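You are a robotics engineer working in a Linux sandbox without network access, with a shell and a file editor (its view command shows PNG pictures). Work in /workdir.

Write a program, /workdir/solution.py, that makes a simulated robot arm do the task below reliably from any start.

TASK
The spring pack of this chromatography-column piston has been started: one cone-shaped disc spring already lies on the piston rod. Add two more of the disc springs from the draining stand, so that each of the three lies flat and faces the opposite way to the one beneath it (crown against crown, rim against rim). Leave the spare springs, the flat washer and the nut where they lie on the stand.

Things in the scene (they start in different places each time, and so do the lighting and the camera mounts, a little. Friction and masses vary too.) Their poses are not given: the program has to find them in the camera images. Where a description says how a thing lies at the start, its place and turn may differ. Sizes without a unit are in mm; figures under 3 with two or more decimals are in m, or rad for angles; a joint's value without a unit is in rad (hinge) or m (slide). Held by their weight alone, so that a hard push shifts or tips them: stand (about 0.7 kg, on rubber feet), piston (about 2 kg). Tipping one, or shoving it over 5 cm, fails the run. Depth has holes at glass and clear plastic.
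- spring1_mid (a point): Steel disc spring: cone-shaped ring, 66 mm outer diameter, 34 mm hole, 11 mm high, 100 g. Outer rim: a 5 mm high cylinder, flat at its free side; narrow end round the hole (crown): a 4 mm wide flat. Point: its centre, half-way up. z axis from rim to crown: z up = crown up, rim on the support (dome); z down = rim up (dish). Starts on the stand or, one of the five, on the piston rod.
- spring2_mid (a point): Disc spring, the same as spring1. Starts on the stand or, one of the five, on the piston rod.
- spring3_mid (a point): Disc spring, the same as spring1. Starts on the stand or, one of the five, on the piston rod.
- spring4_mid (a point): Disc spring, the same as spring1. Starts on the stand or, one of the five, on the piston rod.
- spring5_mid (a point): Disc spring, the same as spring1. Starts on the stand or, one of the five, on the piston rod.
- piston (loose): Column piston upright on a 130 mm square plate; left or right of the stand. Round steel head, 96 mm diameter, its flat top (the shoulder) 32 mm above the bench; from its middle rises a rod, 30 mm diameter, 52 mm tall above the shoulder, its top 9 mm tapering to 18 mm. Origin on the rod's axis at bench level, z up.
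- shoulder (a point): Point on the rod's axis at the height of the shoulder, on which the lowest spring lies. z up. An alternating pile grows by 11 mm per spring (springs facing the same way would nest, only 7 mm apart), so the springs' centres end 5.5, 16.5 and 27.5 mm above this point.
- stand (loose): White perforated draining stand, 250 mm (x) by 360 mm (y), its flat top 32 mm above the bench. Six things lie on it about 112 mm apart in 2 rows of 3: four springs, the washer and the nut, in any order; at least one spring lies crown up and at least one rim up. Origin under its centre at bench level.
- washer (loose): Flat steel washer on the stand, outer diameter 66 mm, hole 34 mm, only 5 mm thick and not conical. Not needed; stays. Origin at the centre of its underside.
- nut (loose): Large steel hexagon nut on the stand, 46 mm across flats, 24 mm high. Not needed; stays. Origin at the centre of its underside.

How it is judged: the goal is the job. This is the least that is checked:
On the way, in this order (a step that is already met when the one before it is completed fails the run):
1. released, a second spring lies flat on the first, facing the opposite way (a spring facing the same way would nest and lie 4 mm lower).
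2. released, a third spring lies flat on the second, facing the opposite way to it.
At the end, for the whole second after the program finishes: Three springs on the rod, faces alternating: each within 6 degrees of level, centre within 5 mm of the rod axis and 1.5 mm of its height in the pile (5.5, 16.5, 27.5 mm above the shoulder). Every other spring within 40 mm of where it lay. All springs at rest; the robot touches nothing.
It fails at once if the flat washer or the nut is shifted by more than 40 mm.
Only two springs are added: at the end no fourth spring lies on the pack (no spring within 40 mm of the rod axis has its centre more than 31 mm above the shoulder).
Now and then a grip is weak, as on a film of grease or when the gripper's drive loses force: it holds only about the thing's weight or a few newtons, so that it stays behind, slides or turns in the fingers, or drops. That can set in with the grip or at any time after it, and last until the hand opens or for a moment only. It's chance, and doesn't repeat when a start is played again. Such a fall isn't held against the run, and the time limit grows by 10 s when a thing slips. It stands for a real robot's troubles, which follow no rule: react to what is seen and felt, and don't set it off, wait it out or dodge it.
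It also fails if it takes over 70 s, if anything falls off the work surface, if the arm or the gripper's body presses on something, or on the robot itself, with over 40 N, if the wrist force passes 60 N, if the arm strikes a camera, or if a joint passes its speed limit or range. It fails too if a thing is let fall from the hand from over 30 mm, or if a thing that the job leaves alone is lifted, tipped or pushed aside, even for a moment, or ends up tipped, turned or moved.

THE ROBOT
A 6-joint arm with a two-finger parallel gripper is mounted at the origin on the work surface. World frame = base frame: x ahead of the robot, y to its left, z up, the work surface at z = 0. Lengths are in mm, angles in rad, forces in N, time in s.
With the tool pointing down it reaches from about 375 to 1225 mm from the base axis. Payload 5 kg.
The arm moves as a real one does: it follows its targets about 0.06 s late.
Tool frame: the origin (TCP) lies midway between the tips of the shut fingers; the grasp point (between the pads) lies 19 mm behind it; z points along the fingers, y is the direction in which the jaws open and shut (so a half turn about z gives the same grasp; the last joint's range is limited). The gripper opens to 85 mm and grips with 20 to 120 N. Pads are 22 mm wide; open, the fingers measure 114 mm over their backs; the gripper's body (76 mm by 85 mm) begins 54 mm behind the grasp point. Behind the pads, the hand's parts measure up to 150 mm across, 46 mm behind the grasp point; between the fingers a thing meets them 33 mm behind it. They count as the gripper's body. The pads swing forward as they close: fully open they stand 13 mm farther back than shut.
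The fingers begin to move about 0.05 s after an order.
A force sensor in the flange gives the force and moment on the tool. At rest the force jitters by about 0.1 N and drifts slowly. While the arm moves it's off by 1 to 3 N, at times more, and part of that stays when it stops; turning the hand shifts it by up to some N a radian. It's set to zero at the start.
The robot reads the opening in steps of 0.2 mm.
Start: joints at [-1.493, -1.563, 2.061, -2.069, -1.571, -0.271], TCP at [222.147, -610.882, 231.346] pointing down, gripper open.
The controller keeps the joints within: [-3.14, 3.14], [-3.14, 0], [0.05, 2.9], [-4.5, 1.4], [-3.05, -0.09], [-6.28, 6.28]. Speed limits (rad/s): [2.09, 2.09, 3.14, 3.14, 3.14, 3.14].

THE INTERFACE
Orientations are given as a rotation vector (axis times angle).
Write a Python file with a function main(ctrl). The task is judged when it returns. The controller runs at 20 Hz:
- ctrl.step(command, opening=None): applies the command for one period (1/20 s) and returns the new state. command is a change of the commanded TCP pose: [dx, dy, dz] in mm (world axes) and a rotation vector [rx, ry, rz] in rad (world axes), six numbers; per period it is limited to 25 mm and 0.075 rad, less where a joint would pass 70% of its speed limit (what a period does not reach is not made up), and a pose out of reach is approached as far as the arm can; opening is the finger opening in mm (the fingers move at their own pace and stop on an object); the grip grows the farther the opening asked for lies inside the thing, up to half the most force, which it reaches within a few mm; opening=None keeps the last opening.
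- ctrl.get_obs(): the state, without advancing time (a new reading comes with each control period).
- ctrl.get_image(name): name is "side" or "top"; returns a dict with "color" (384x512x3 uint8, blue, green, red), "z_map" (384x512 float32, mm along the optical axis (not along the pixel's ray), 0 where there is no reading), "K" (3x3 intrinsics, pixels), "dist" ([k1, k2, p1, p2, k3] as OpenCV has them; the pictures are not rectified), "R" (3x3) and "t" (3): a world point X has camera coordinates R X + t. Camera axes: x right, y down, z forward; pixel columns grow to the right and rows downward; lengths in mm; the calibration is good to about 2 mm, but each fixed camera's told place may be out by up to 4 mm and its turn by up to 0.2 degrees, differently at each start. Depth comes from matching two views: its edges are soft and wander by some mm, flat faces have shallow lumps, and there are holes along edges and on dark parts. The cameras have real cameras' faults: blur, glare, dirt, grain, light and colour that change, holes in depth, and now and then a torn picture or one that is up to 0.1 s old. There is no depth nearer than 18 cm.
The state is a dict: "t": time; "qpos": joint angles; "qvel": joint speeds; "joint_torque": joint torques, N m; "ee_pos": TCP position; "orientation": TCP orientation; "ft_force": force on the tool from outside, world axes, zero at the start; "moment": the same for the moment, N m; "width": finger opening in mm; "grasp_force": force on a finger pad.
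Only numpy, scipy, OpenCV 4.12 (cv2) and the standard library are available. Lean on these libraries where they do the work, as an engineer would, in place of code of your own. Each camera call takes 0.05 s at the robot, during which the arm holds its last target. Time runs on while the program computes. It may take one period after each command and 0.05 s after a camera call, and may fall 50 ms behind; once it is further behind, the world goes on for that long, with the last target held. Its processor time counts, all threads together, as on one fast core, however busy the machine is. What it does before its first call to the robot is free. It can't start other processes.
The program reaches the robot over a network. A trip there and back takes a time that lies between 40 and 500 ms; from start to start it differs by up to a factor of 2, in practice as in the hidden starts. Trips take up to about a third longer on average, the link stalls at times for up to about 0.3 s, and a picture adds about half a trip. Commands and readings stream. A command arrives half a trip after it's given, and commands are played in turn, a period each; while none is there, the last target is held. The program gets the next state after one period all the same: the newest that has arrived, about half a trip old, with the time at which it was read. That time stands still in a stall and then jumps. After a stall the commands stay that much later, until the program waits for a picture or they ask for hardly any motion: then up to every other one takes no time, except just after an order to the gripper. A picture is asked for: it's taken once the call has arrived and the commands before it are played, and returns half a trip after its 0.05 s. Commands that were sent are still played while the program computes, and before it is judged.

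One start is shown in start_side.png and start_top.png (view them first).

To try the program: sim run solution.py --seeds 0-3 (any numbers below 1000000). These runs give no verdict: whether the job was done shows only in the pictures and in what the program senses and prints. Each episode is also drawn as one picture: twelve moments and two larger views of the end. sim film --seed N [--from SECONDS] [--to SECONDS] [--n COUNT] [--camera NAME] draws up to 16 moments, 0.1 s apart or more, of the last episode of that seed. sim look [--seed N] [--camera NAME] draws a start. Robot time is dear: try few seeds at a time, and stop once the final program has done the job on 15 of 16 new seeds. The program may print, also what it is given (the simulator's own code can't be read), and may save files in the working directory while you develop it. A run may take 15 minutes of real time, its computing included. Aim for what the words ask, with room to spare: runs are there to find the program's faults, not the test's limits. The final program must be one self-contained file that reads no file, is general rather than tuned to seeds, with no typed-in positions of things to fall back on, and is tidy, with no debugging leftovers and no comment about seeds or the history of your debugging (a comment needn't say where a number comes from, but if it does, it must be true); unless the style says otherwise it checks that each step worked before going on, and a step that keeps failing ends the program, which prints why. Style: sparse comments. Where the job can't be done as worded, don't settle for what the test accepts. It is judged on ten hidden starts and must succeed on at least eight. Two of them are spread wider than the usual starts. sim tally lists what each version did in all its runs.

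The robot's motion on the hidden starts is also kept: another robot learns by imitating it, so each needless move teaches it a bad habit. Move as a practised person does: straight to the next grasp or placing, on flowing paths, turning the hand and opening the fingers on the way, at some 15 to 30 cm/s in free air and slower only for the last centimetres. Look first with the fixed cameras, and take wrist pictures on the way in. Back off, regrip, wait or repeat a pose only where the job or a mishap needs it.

View /workdir/start_side.png

View /workdir/start_top.png

```bash
cd /workdir; ls -la; sim --help; nproc; python3 -c "import cv2,scipy,sys;print(cv2.__version__,scipy.__version__,sys.version)"; python3 -c "import matplotlib"
```

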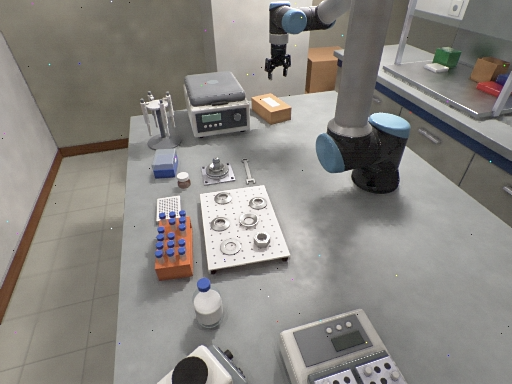

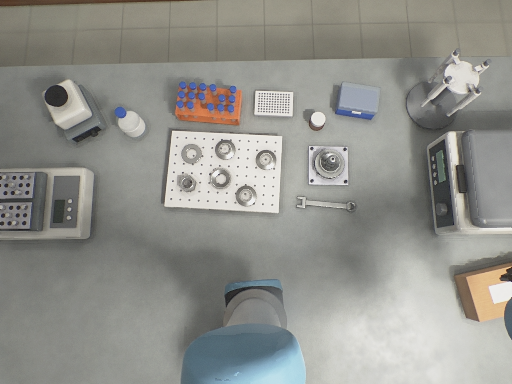

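```text
total 544
drwxr-xr-x  3 agent agent   4096 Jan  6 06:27 .
drwxr-xr-x 23 root  root    4096 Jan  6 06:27 ..
drwxr-xr-x  2 agent agent   4096 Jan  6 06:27 pics
-rw-r--r--  1 agent agent 280379 Jan  1  1970 start_side.png
-rw-r--r--  1 agent agent 261981 Jan  1  1970 start_top.png
usage: sim [-h] {run,look,film,tally} ...

positional arguments:
  {run,look,film,tally}

options:
  -h, --help            show this help message and exit
4
4.12.0 1.16.1 3.13.15 (main, Aug  5 2026, 12:25:43) [GCC 15.3.0]
Traceback (most recent call last):
  File "<string>", line 1, in <module>
    import matplotlib
ModuleNotFoundError: No module named 'matplotlib'
```

```bash
cd /workdir; for c in run look film tally; do sim $c --help; done; ls pics
cat > grab.py <<'E'
import numpy as np, pickle, time, os
def main(ctrl):
    o=ctrl.get_obs(); print(o)
    d={'top':[],'side':[]}
    for i in range(4):
        for n in d:
            d[n].append(ctrl.get_image(n)); print(n,ctrl.get_obs()['t'])
    k=0
    while os.path.exists(f'/workdir/data/g{k}.pkl'): k+=1
    pickle.dump(d,open(f'/workdir/data/g{k}.pkl','wb'))
    for n in d: print({k:v for k,v in d[n][0].items() if k not in('color','z_map')})
E
mkdir -p data; sim run grab.py --seeds 0
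```

```text
usage: sim run [-h] [--seeds SEEDS] [--film] program

positional arguments:
  program

options:
  -h, --help     show this help message and exit
  --seeds SEEDS
  --film
usage: sim look [-h] [--seed SEED] [--camera CAMERA]

options:
  -h, --help       show this help message and exit
  --seed SEED
  --camera CAMERA
usage: sim film [-h] [--seed SEED] [--from START] [--to STOP] [--n N]
                [--camera CAMERA]

options:
  -h, --help       show this help message and exit
  --seed SEED
  --from START
  --to STOP
  --n N
  --camera CAMERA
usage: sim tally [-h] [program]

positional arguments:
  program

options:
  -h, --help  show this help message and exit
seed 0: ran (2.71 s)
  peaks (forces smoothed over 0.04 s; joint_speed as a share of its limit): {'wrist_N': 0.03, 'joint_speed': 0.0}
  printed:
    {'t': 0.0, 'qpos': array([-1.49301111, -1.56330593,  2.0612211 , -2.06879574, -1.57079953,
           -0.27102905]), 'qvel': array([ 2.12818868e-04, -6.05438443e-04, -9.67100075e-04, -9.54316183e-04,
           -1.41814250e-03,  9.13091422e-05]), 'joint_torque': array([ 5.88714341e-03, -4.22245544e+01, -4.14489113e+01, -4.11642653e+00,
            2.30857852e-03,  3.04991223e-03]), 'ee_pos': array([ 222.13956887, -610.87063884,  231.33623817]), 'orientation': array([ 2.57316041e+00, -1.80222874e+00,  8.02316830e-05]), 'ft_force': array([0., 0., 0.]), 'moment': array([-7.95415457e-05, -1.11917496e-03,  6.77000572e-04]), 'grasp_force': 0.0, 'width': 85.32000000000001}
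    top 0.1333
    side 0.3083
    top 0.4833
    side 0.6583
    top 0.8417
    side 1.0167
    top 1.1917
    side 1.3667
    {'K': array([[368.848     ,   0.        , 257.58      ],
           [  0.        , 368.73066667, 191.24933333],
           [  0.        ,   0.        ,   1.        ]]), 'dist': array([ 7.630e-03, -4.988e-02, -9.000e-05, -4.700e-04,  3.309e-02]), 'R': array([[-0.02461952, -0.99969473, -0.00207802],
           [-0.97883438,  0.02452813, -0.20317881],
           [ 0.20316775, -0.00296813, -0.97913945]]), 't': array([  -2.00460932,  527.51417758, 1088.06551916])}
    {'K': array([[313.168,   0.   , 257.476],
           [  0.   , 312.816, 193.404],
           [  0.   ,   0.   ,   1.   ]]), 'dist': array([-0.05175,  0.06278,  0.00049,  0.00097, -0.02126]), 'R': array([[-0.96873359,  0.24762079,  0.01546535],
           [ 0.14142518,  0.60234453, -0.78560803],
           [-0.20384835, -0.7588577 , -0.6185312 ]]), 't': array([ 516.11599815,  -23.57471149, 1273.04508962])}
1 run
```

```bash
cd /workdir; sim run grab.py --seeds 1-7 | grep -E "seed|top 1.1|top 0.1"; ls data pics
cat > view.py <<'E'
import pickle,numpy as np,cv2,sys
def cloud(im):
    h,w=im['z_map'].shape
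    uv=np.stack(np.meshgrid(np.arange(w),np.arange(h)),-1).reshape(-1,1,2).astype(np.float32)
    n=cv2.undistortPoints(uv,im['K'],im['dist']).reshape(h,w,2)
    z=im['z_map']
    P=np.dstack([n*z[...,None],z])
    W=(P-im['t'])@im['R']
    W[z==0]=np.nan
    return W
def ortho(im,z,x0,x1,y0,y1,s,src):
    xs=np.arange(x1,x0,-s);ys=np.arange(y1,y0,-s)
    X,Y=np.meshgrid(xs,ys,indexing='ij')
    P=np.stack([X,Y,np.full_like(X,z)],-1).reshape(-1,3).astype(float)
    uv=cv2.projectPoints(P,cv2.Rodrigues(im['R'])[0],im['t'],im['K'],im['dist'])[0].reshape(*X.shape,2).astype(np.float32)
    return cv2.remap(src,uv[...,0],uv[...,1],cv2.INTER_CUBIC if src.dtype==np.uint8 else cv2.INTER_NEAREST)
if __name__=='__main__':
  for k in sys.argv[1:]:
    d=pickle.load(open(f'data/g{k}.pkl','rb'))
    rows=[]
    for n in d:
        im=d[n][0];W=cloud(im)
        c=cv2.applyColorMap(np.clip(np.nan_to_num(W[...,2]-20)*255/50,0,255).astype(np.uint8),cv2.COLORMAP_TURBO);c[np.isnan(W[...,2])]=0
        rows.append(np.hstack([ortho(im,38,400,850,-400,400,.8,s) for s in(im['color'],c)]))
    cv2.imwrite(f'v{k}.png',np.vstack(rows))
E
python3 view.py 0 1 2
```

View /workdir/v0.png

View /workdir/v1.png

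```text
seed 1: ran (2.43 s)
    top 0.1167
seed 2: ran (2.54 s)
    top 0.1167
seed 3: ran (2.33 s)
    top 0.1
seed 4: ran (2.32 s)
    top 0.1
seed 5: ran (2.33 s)
    top 0.1
seed 6: ran (2.53 s)
    top 0.125
seed 7: ran (2.38 s)
    top 0.1083
data:
g0.pkl
g1.pkl
g2.pkl
g3.pkl
g4.pkl
g5.pkl
g6.pkl
g7.pkl

pics:
```

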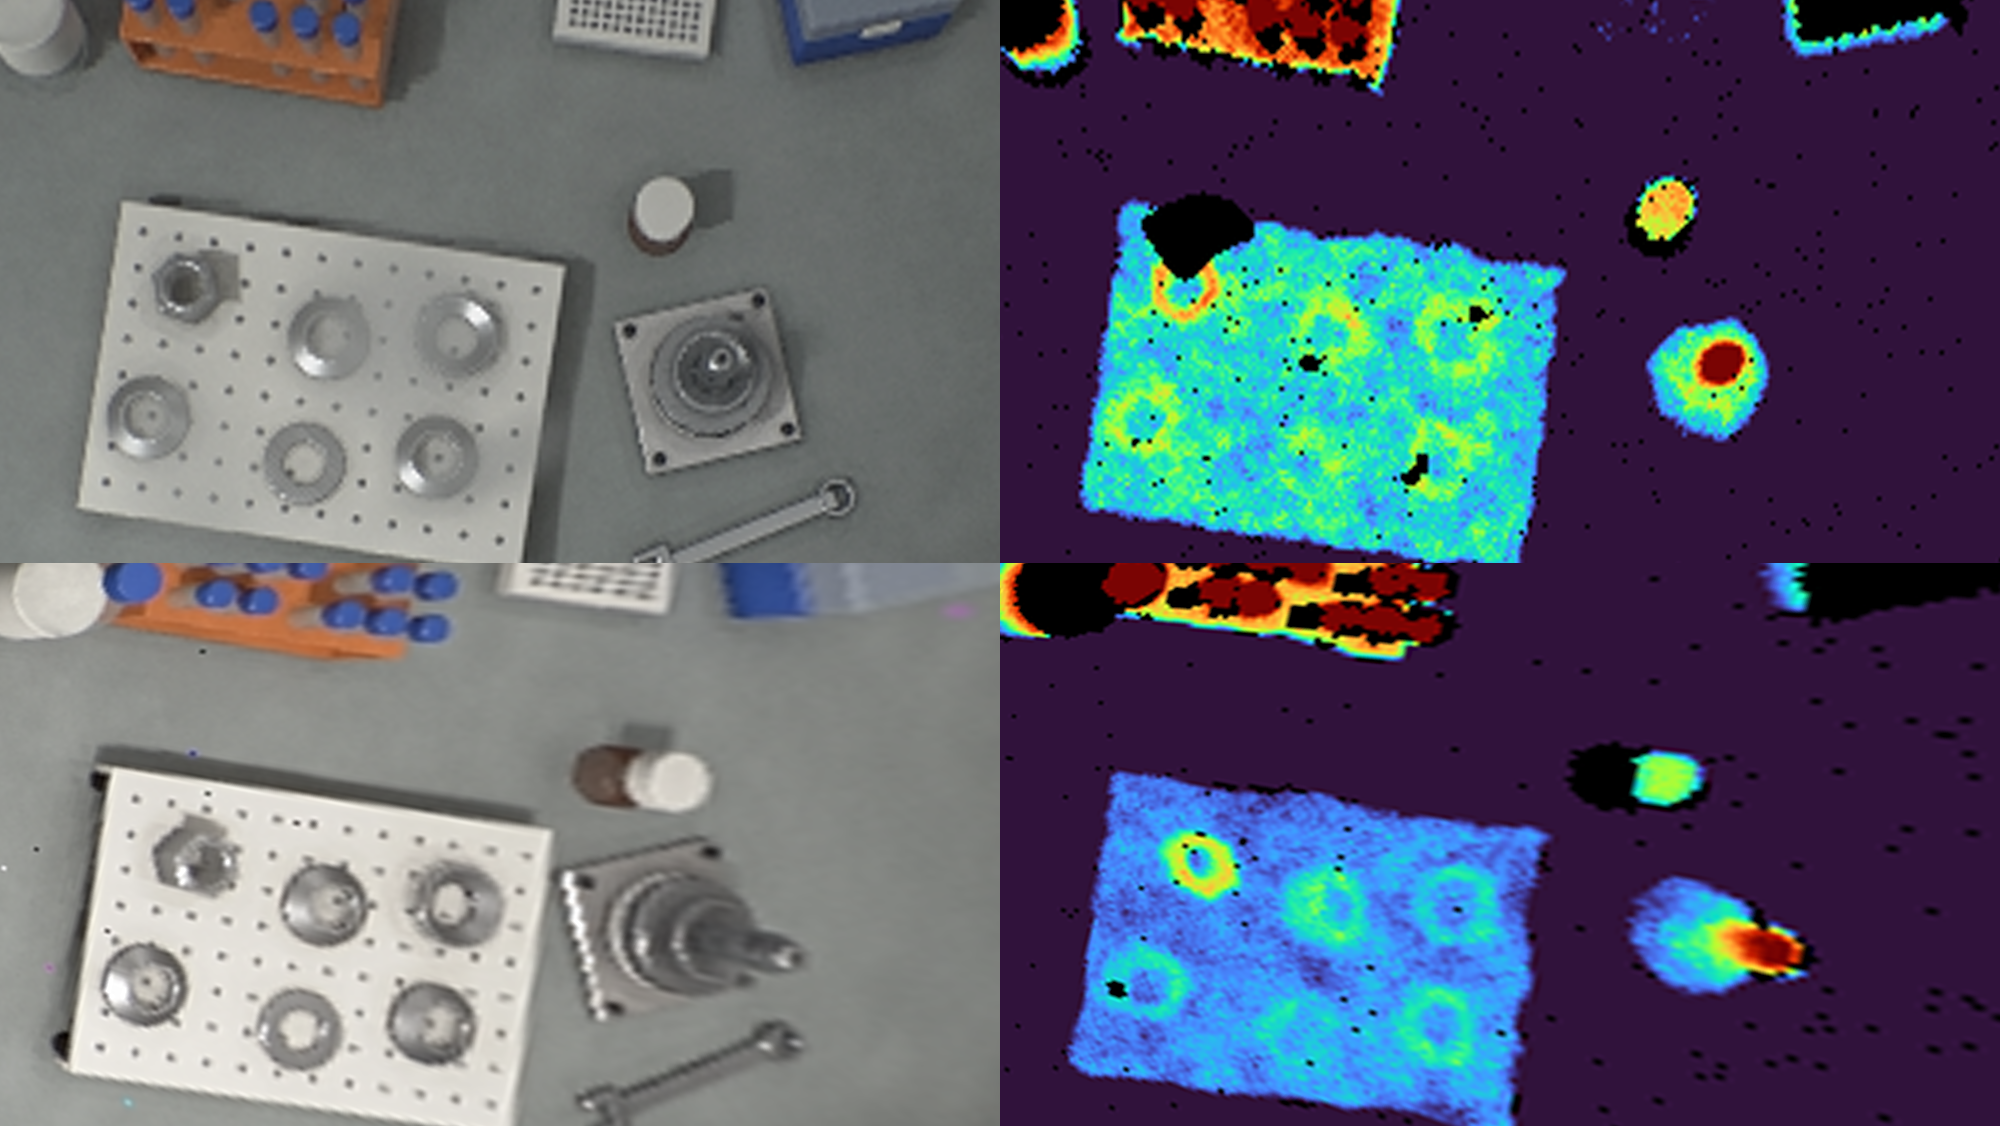

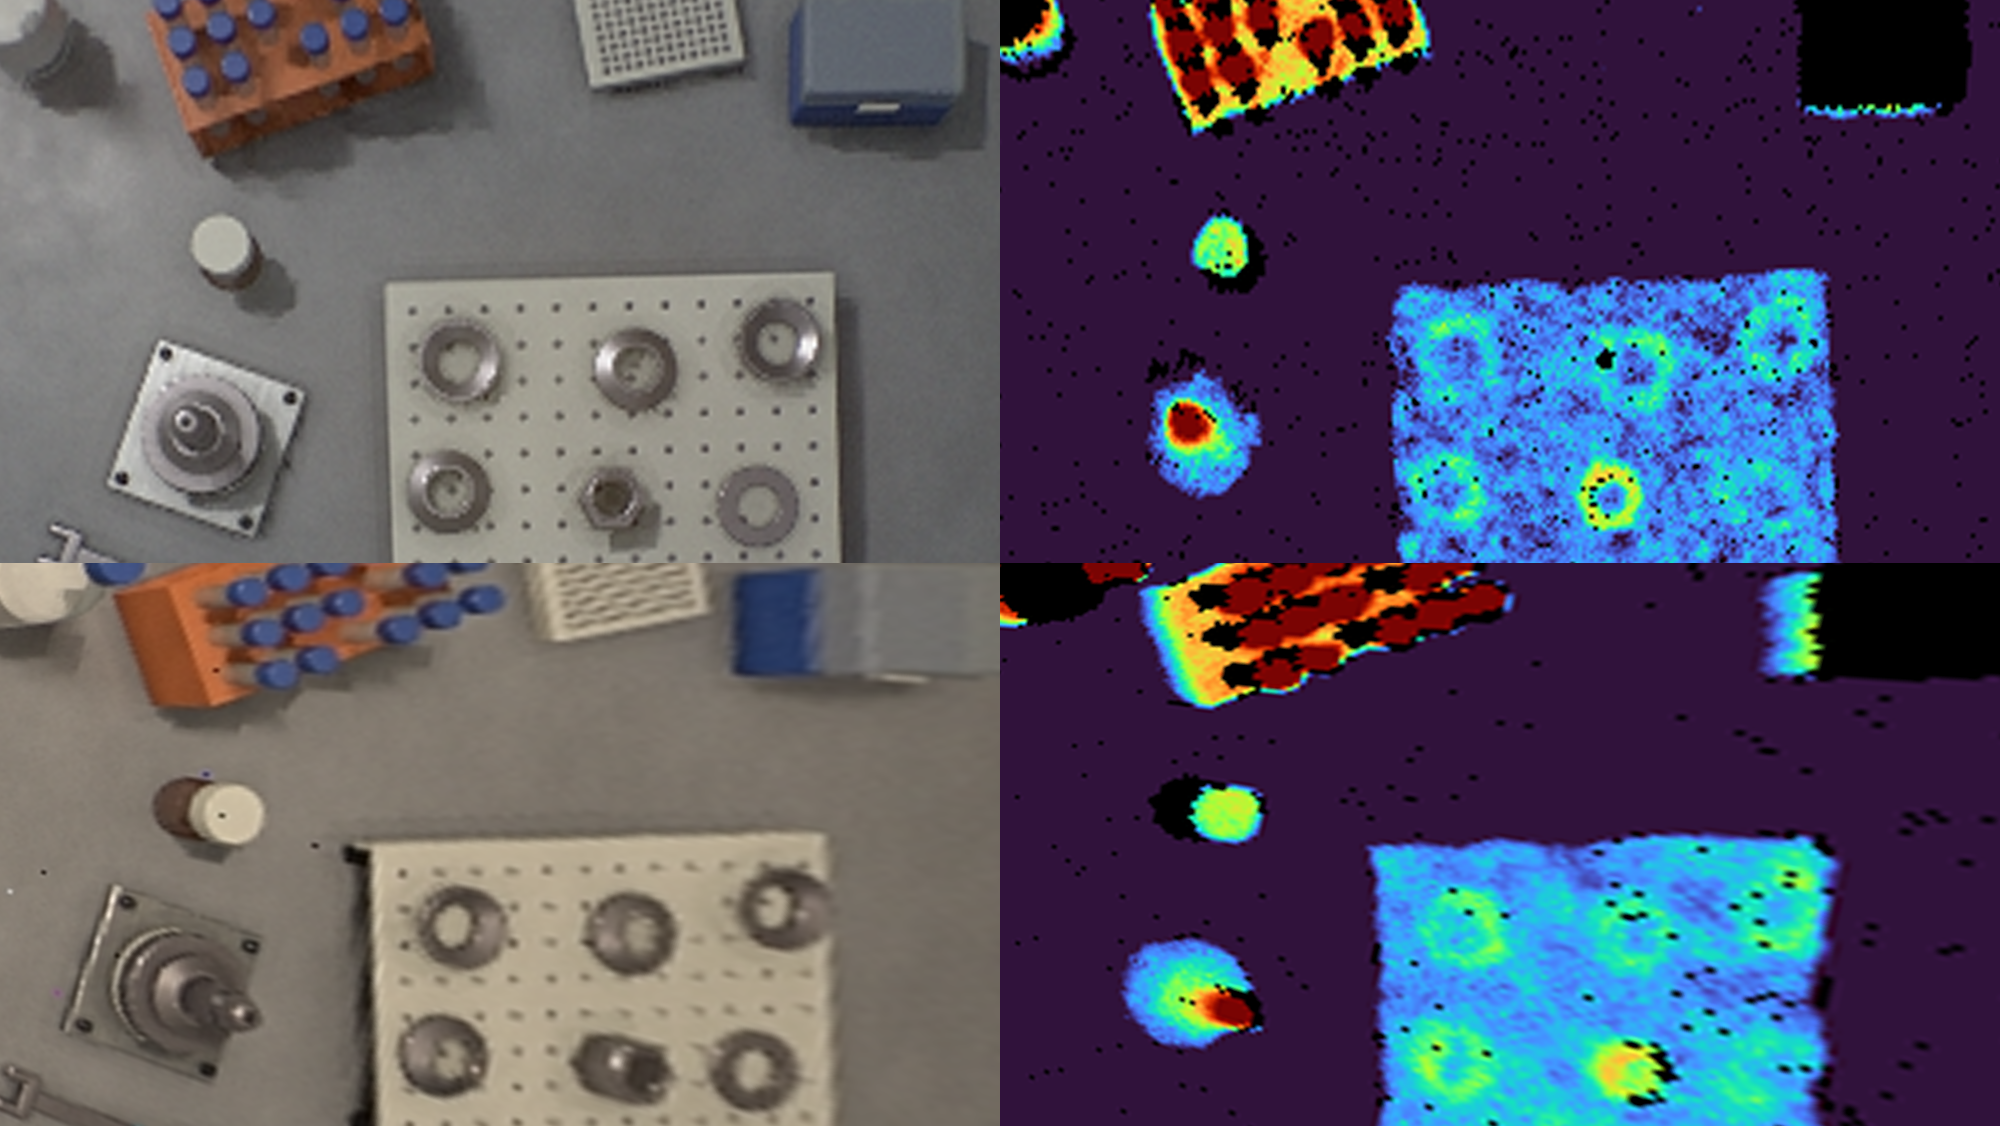

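```bash
cd /workdir; cat > z.py <<'E'
from view import *
def proj(im,P): return cv2.projectPoints(np.array(P,float).reshape(-1,3),cv2.Rodrigues(im['R'])[0],im['t'],im['K'],im['dist'])[0].reshape(-1,2)
T=[]
for k in range(8):
    d=pickle.load(open(f'data/g{k}.pkl','rb'))
    W=cloud(d['top'][0]);m=(W[...,2]>62)&(W[...,2]<95)&(W[...,0]>400)&(W[...,0]<660)&(abs(W[...,1])<380)
    n,l,st,c=cv2.connectedComponentsWithStats(m.astype(np.uint8))
    i=1+np.argmax(st[1:,4]);p=W[l==i].mean(0);print(k,p,[(-d[n][0]['R'].T@d[n][0]['t']).round() for n in d])
    row=[]
    for n in d:
        u=proj(d[n][0],[p[0],p[1],45])[0].round().astype(int)
        a=np.mean([x['color'] for x in d[n]],0).astype(np.uint8)
        row.append(cv2.resize(a[u[1]-24:u[1]+24,u[0]-24:u[0]+24],None,fx=10,fy=10,interpolation=cv2.INTER_CUBIC))
    T.append(np.vstack(row))
cv2.imwrite('z.png',np.vstack([np.hstack(T[:4]),np.hstack(T[4:])]))
E
python3 z.py
```

View /workdir/z.png

```text
0 [ 550.54746226 -171.18462644   78.69391531] [array([ 295.,  -12., 1173.]), array([763., 852., 761.])]
1 [504.90912432 242.42959746  70.95601255] [array([ 3.03e+02, -1.00e+00,  1.20e+03]), array([742., 874., 761.])]
2 [ 471.10575911 -171.12891036   72.53420101] [array([ 281.,  -15., 1199.]), array([778., 841., 790.])]
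3 [510.76355995 216.38487149  71.45217615] [array([ 280.,   -2., 1195.]), array([762., 867., 775.])]
4 [ 558.90936456 -131.89548238   76.52930259] [array([ 290.,   16., 1198.]), array([758., 870., 796.])]
5 [470.99801314 157.48208296  75.11286907] [array([ 289.,   11., 1187.]), array([746., 864., 779.])]
6 [637.44434678 278.95779742  73.99956423] [array([ 278.,  -10., 1179.]), array([745., 847., 780.])]
7 [ 575.67773668 -211.34949439   75.30302344] [array([ 317.,  -16., 1188.]), array([764., 851., 773.])]
```

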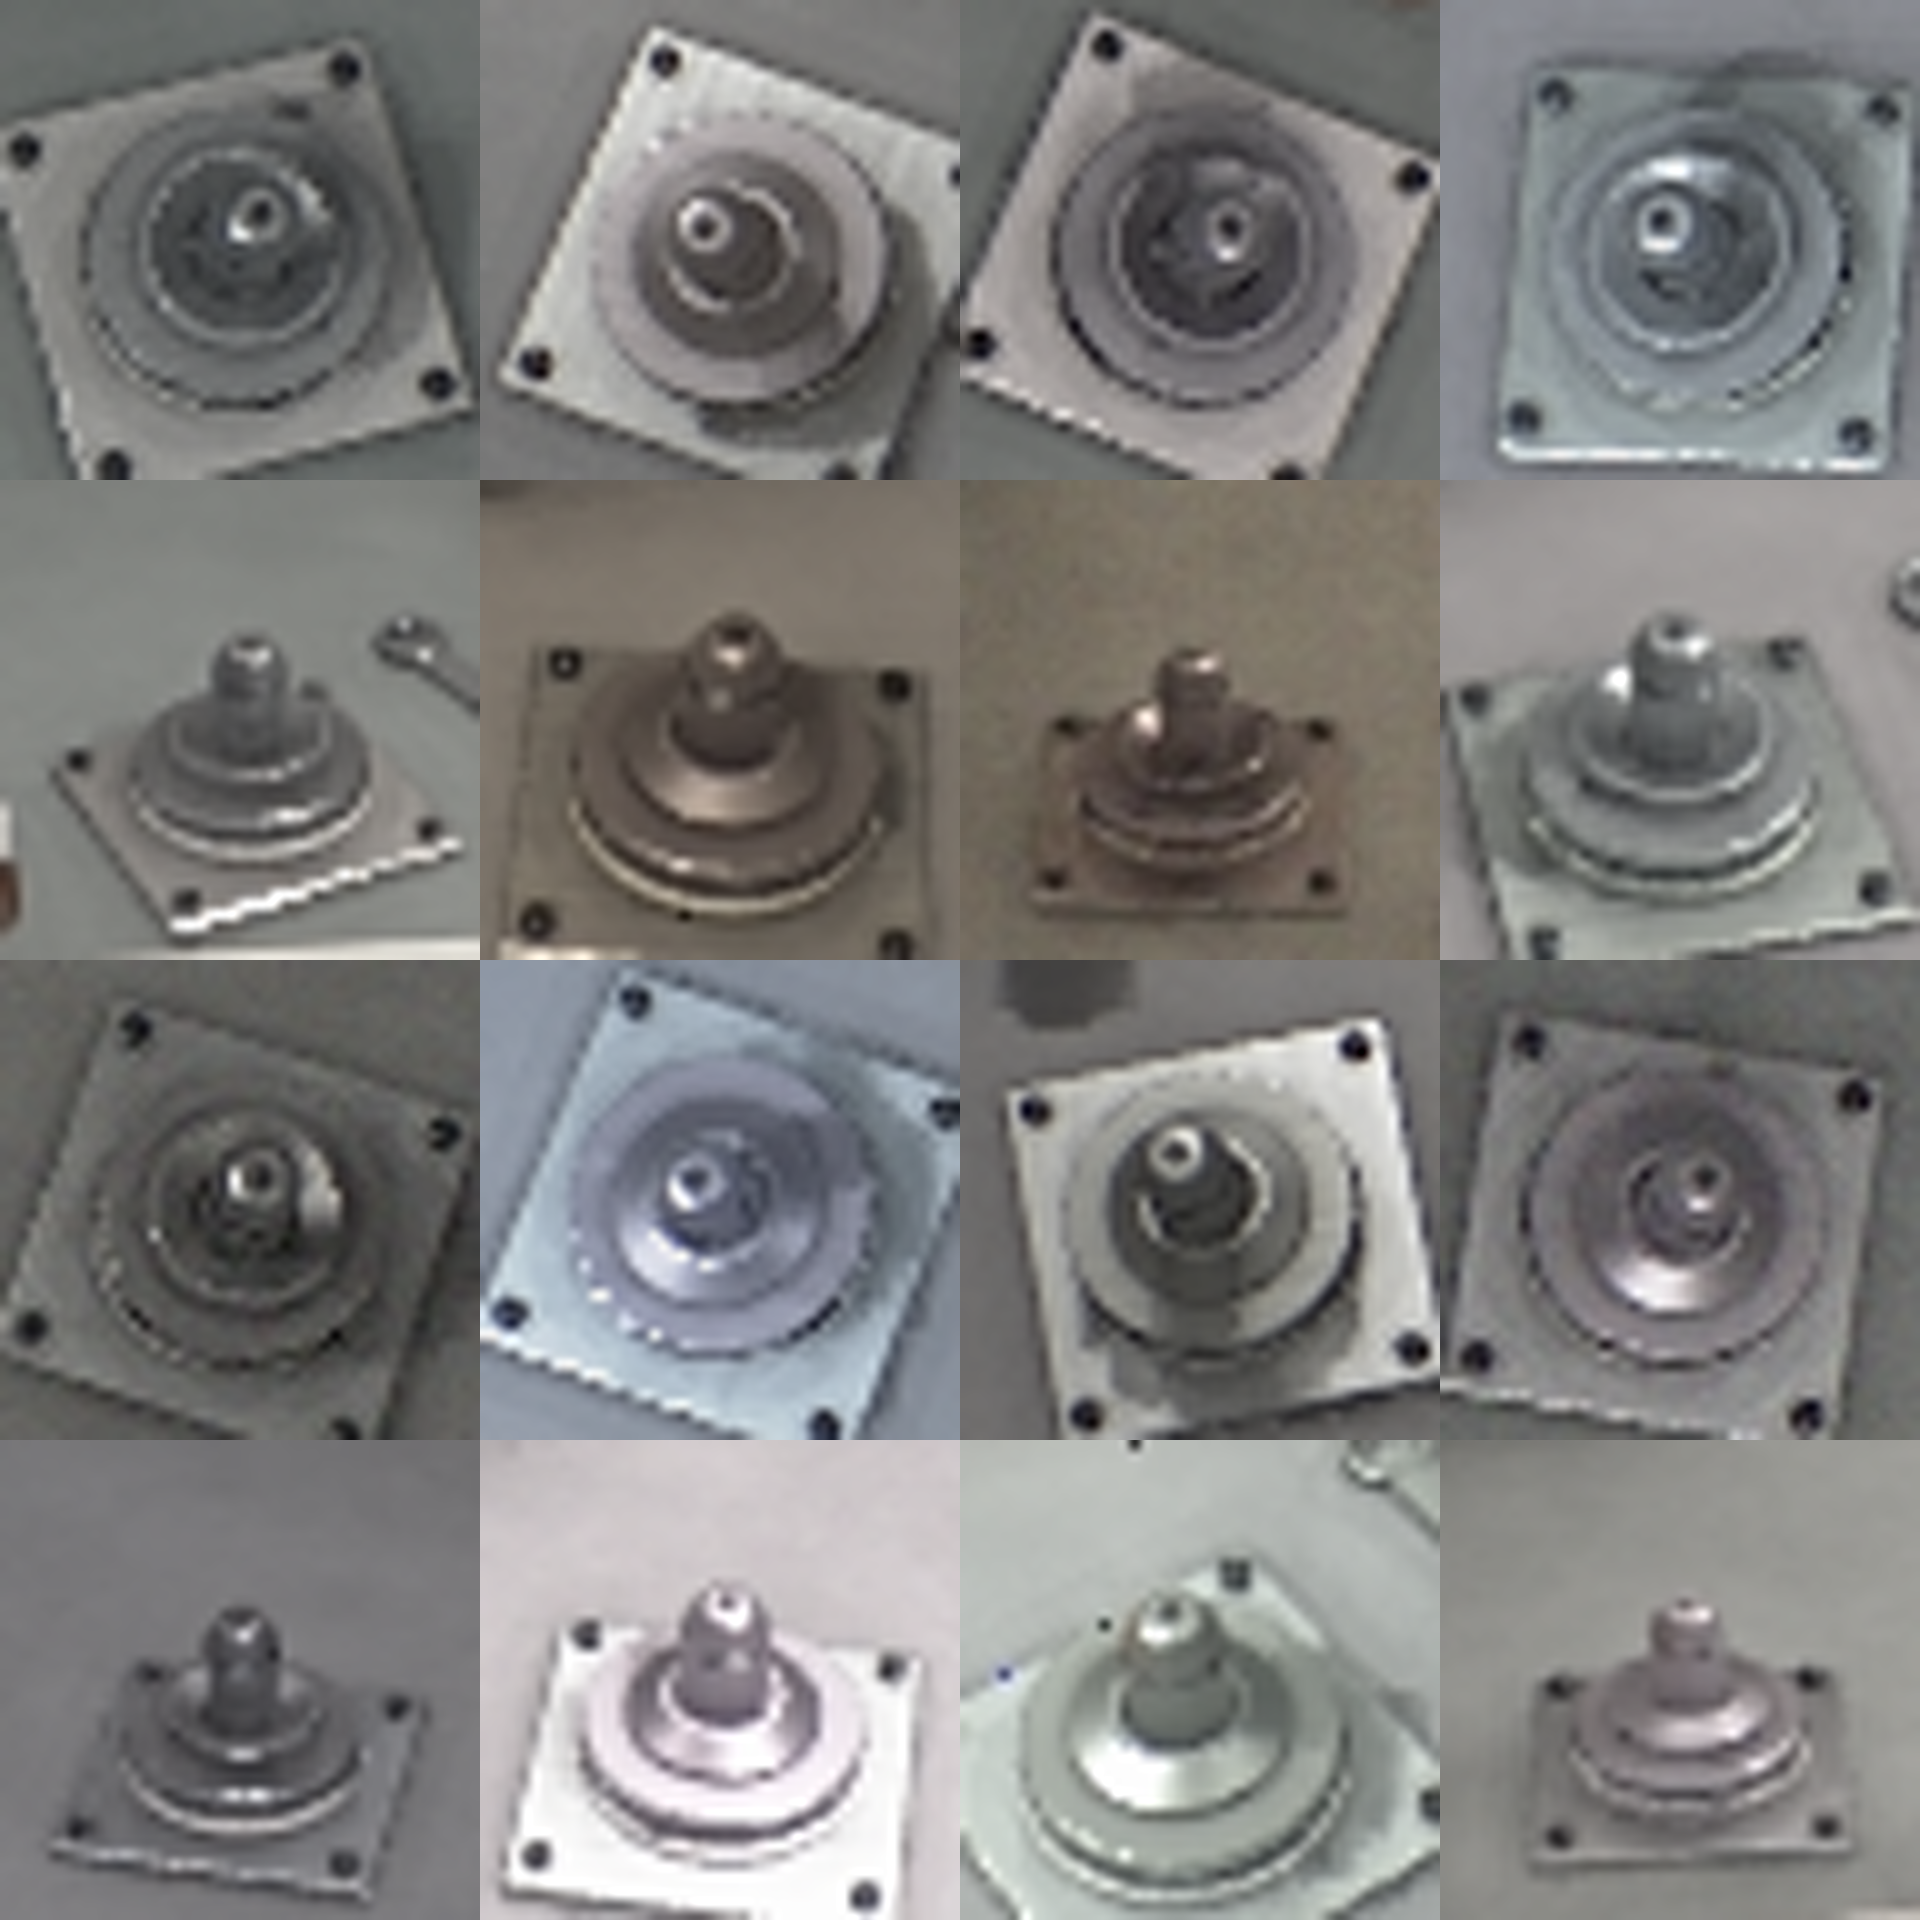

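```bash
cd /workdir; cat > z2.py <<'E'
from view import *
T=[]
for k in range(8):
    d=pickle.load(open(f'data/g{k}.pkl','rb'))
    W=cloud(d['top'][0]);m=(W[...,2]>22)&(W[...,2]<60)&(W[...,0]>300)&(W[...,0]<760)&(abs(W[...,1])<450)
    n,l,st,c=cv2.connectedComponentsWithStats(cv2.morphologyEx(m.astype(np.uint8),cv2.MORPH_OPEN,np.ones((5,5))))
    i=1+np.argmax(st[1:,4]);p=W[l==i].mean(0)
    for n in d:
      out=[]
      for im in d[n]:
        W=cloud(im);m=(abs(W[...,2])<12)&(W[...,0]>150)&(W[...,0]<850)&(abs(W[...,1])<600)
        A=np.c_[(W[m][:,0]-550)/1000,W[m][:,1]/1000,np.ones(m.sum())];c=np.linalg.lstsq(A,W[m][:,2],rcond=None)[0]
        out.append((c.round(1).tolist(),round(float(np.std(A@c-W[m][:,2])),1)))
      print(k,n,p.round(),out[:3])
    if k<6:T.append(np.hstack([ortho(d[n][0],37,p[0]-130,p[0]+130,p[1]-190,p[1]+190,.8,np.mean([x['color'] for x in d[n]],0).astype(np.uint8)) [:325,:475] for n in d]))
cv2.imwrite('z.png',np.vstack([np.hstack(T[i:i+2]) for i in (0,2,4)]))
E
python3 z2.py
```

View /workdir/z.png

```text
0 top [533. 139.  36.] [([0.9, 1.3, 3.1], 3.5), ([0.7, 1.2, 3.0], 3.5), ([0.8, 1.1, 2.9], 3.5)]
0 side [533. 139.  36.] [([-1.1, 0.3, -3.3], 3.1), ([-1.4, 0.1, -3.2], 3.1), ([-1.6, 0.1, -3.3], 3.2)]
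1 top [504. -96.  30.] [([2.2, -2.5, -3.8], 4.0), ([2.3, -2.6, -3.8], 4.0), ([2.0, -2.2, -3.7], 4.0)]
1 side [504. -96.  30.] [([1.5, -3.5, -1.1], 3.1), ([1.4, -4.5, -0.8], 3.1), ([1.8, -4.2, -0.9], 3.1)]
2 top [486. 173.  30.] [([0.7, -0.7, -3.9], 4.1), ([0.2, -0.4, -4.0], 4.1), ([0.7, -0.7, -3.9], 4.1)]
2 side [486. 173.  30.] [([0.4, 0.8, -1.9], 3.2), ([0.2, 0.8, -2.0], 3.2), ([0.5, 1.0, -2.0], 3.2)]
3 top [ 494. -131.   29.] [([2.6, 1.9, -5.5], 4.1), ([2.8, 2.2, -5.4], 4.1), ([2.6, 2.0, -5.5], 4.1)]
3 side [ 494. -131.   29.] [([0.1, -1.6, -2.3], 3.2), ([-0.5, -1.4, -2.5], 3.2), ([-0.2, -1.7, -2.3], 3.2)]
4 top [535. 190.  37.] [([2.5, -0.0, 3.0], 3.6), ([3.2, -0.1, 3.2], 3.6), ([2.6, 0.0, 3.2], 3.6)]
4 side [535. 190.  37.] [([5.1, -0.1, -4.2], 3.4), ([5.4, 0.1, -4.1], 3.4), ([5.8, -0.4, -4.0], 3.3)]
5 top [ 549. -255.   32.] [([1.4, 0.1, -1.7], 4.0), ([1.7, 0.3, -1.7], 4.0), ([2.4, -0.1, -1.7], 4.0)]
5 side [ 549. -255.   32.] [([2.4, 0.2, -1.6], 3.1), ([2.4, -0.1, -1.5], 3.1), ([2.3, 0.4, -1.7], 3.1)]
6 top [618. -61.  33.] [([3.3, -0.4, -0.6], 3.8), ([3.8, -0.5, -0.4], 3.8), ([3.3, -0.2, -0.6], 3.8)]
6 side [618. -61.  33.] [([1.5, -1.0, 5.1], 2.6), ([1.6, -0.7, 5.0], 2.6), ([1.8, -0.9, 5.1], 2.6)]
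7 top [546. 116.  32.] [([2.1, -3.5, -0.6], 3.8), ([1.8, -3.5, -0.6], 3.8), ([2.7, -3.2, -0.5], 3.8)]
7 side [546. 116.  32.] [([2.9, -1.4, 4.4], 2.5), ([3.2, -1.9, 4.5], 2.6), ([3.2, -1.4, 4.5], 2.5)]
```

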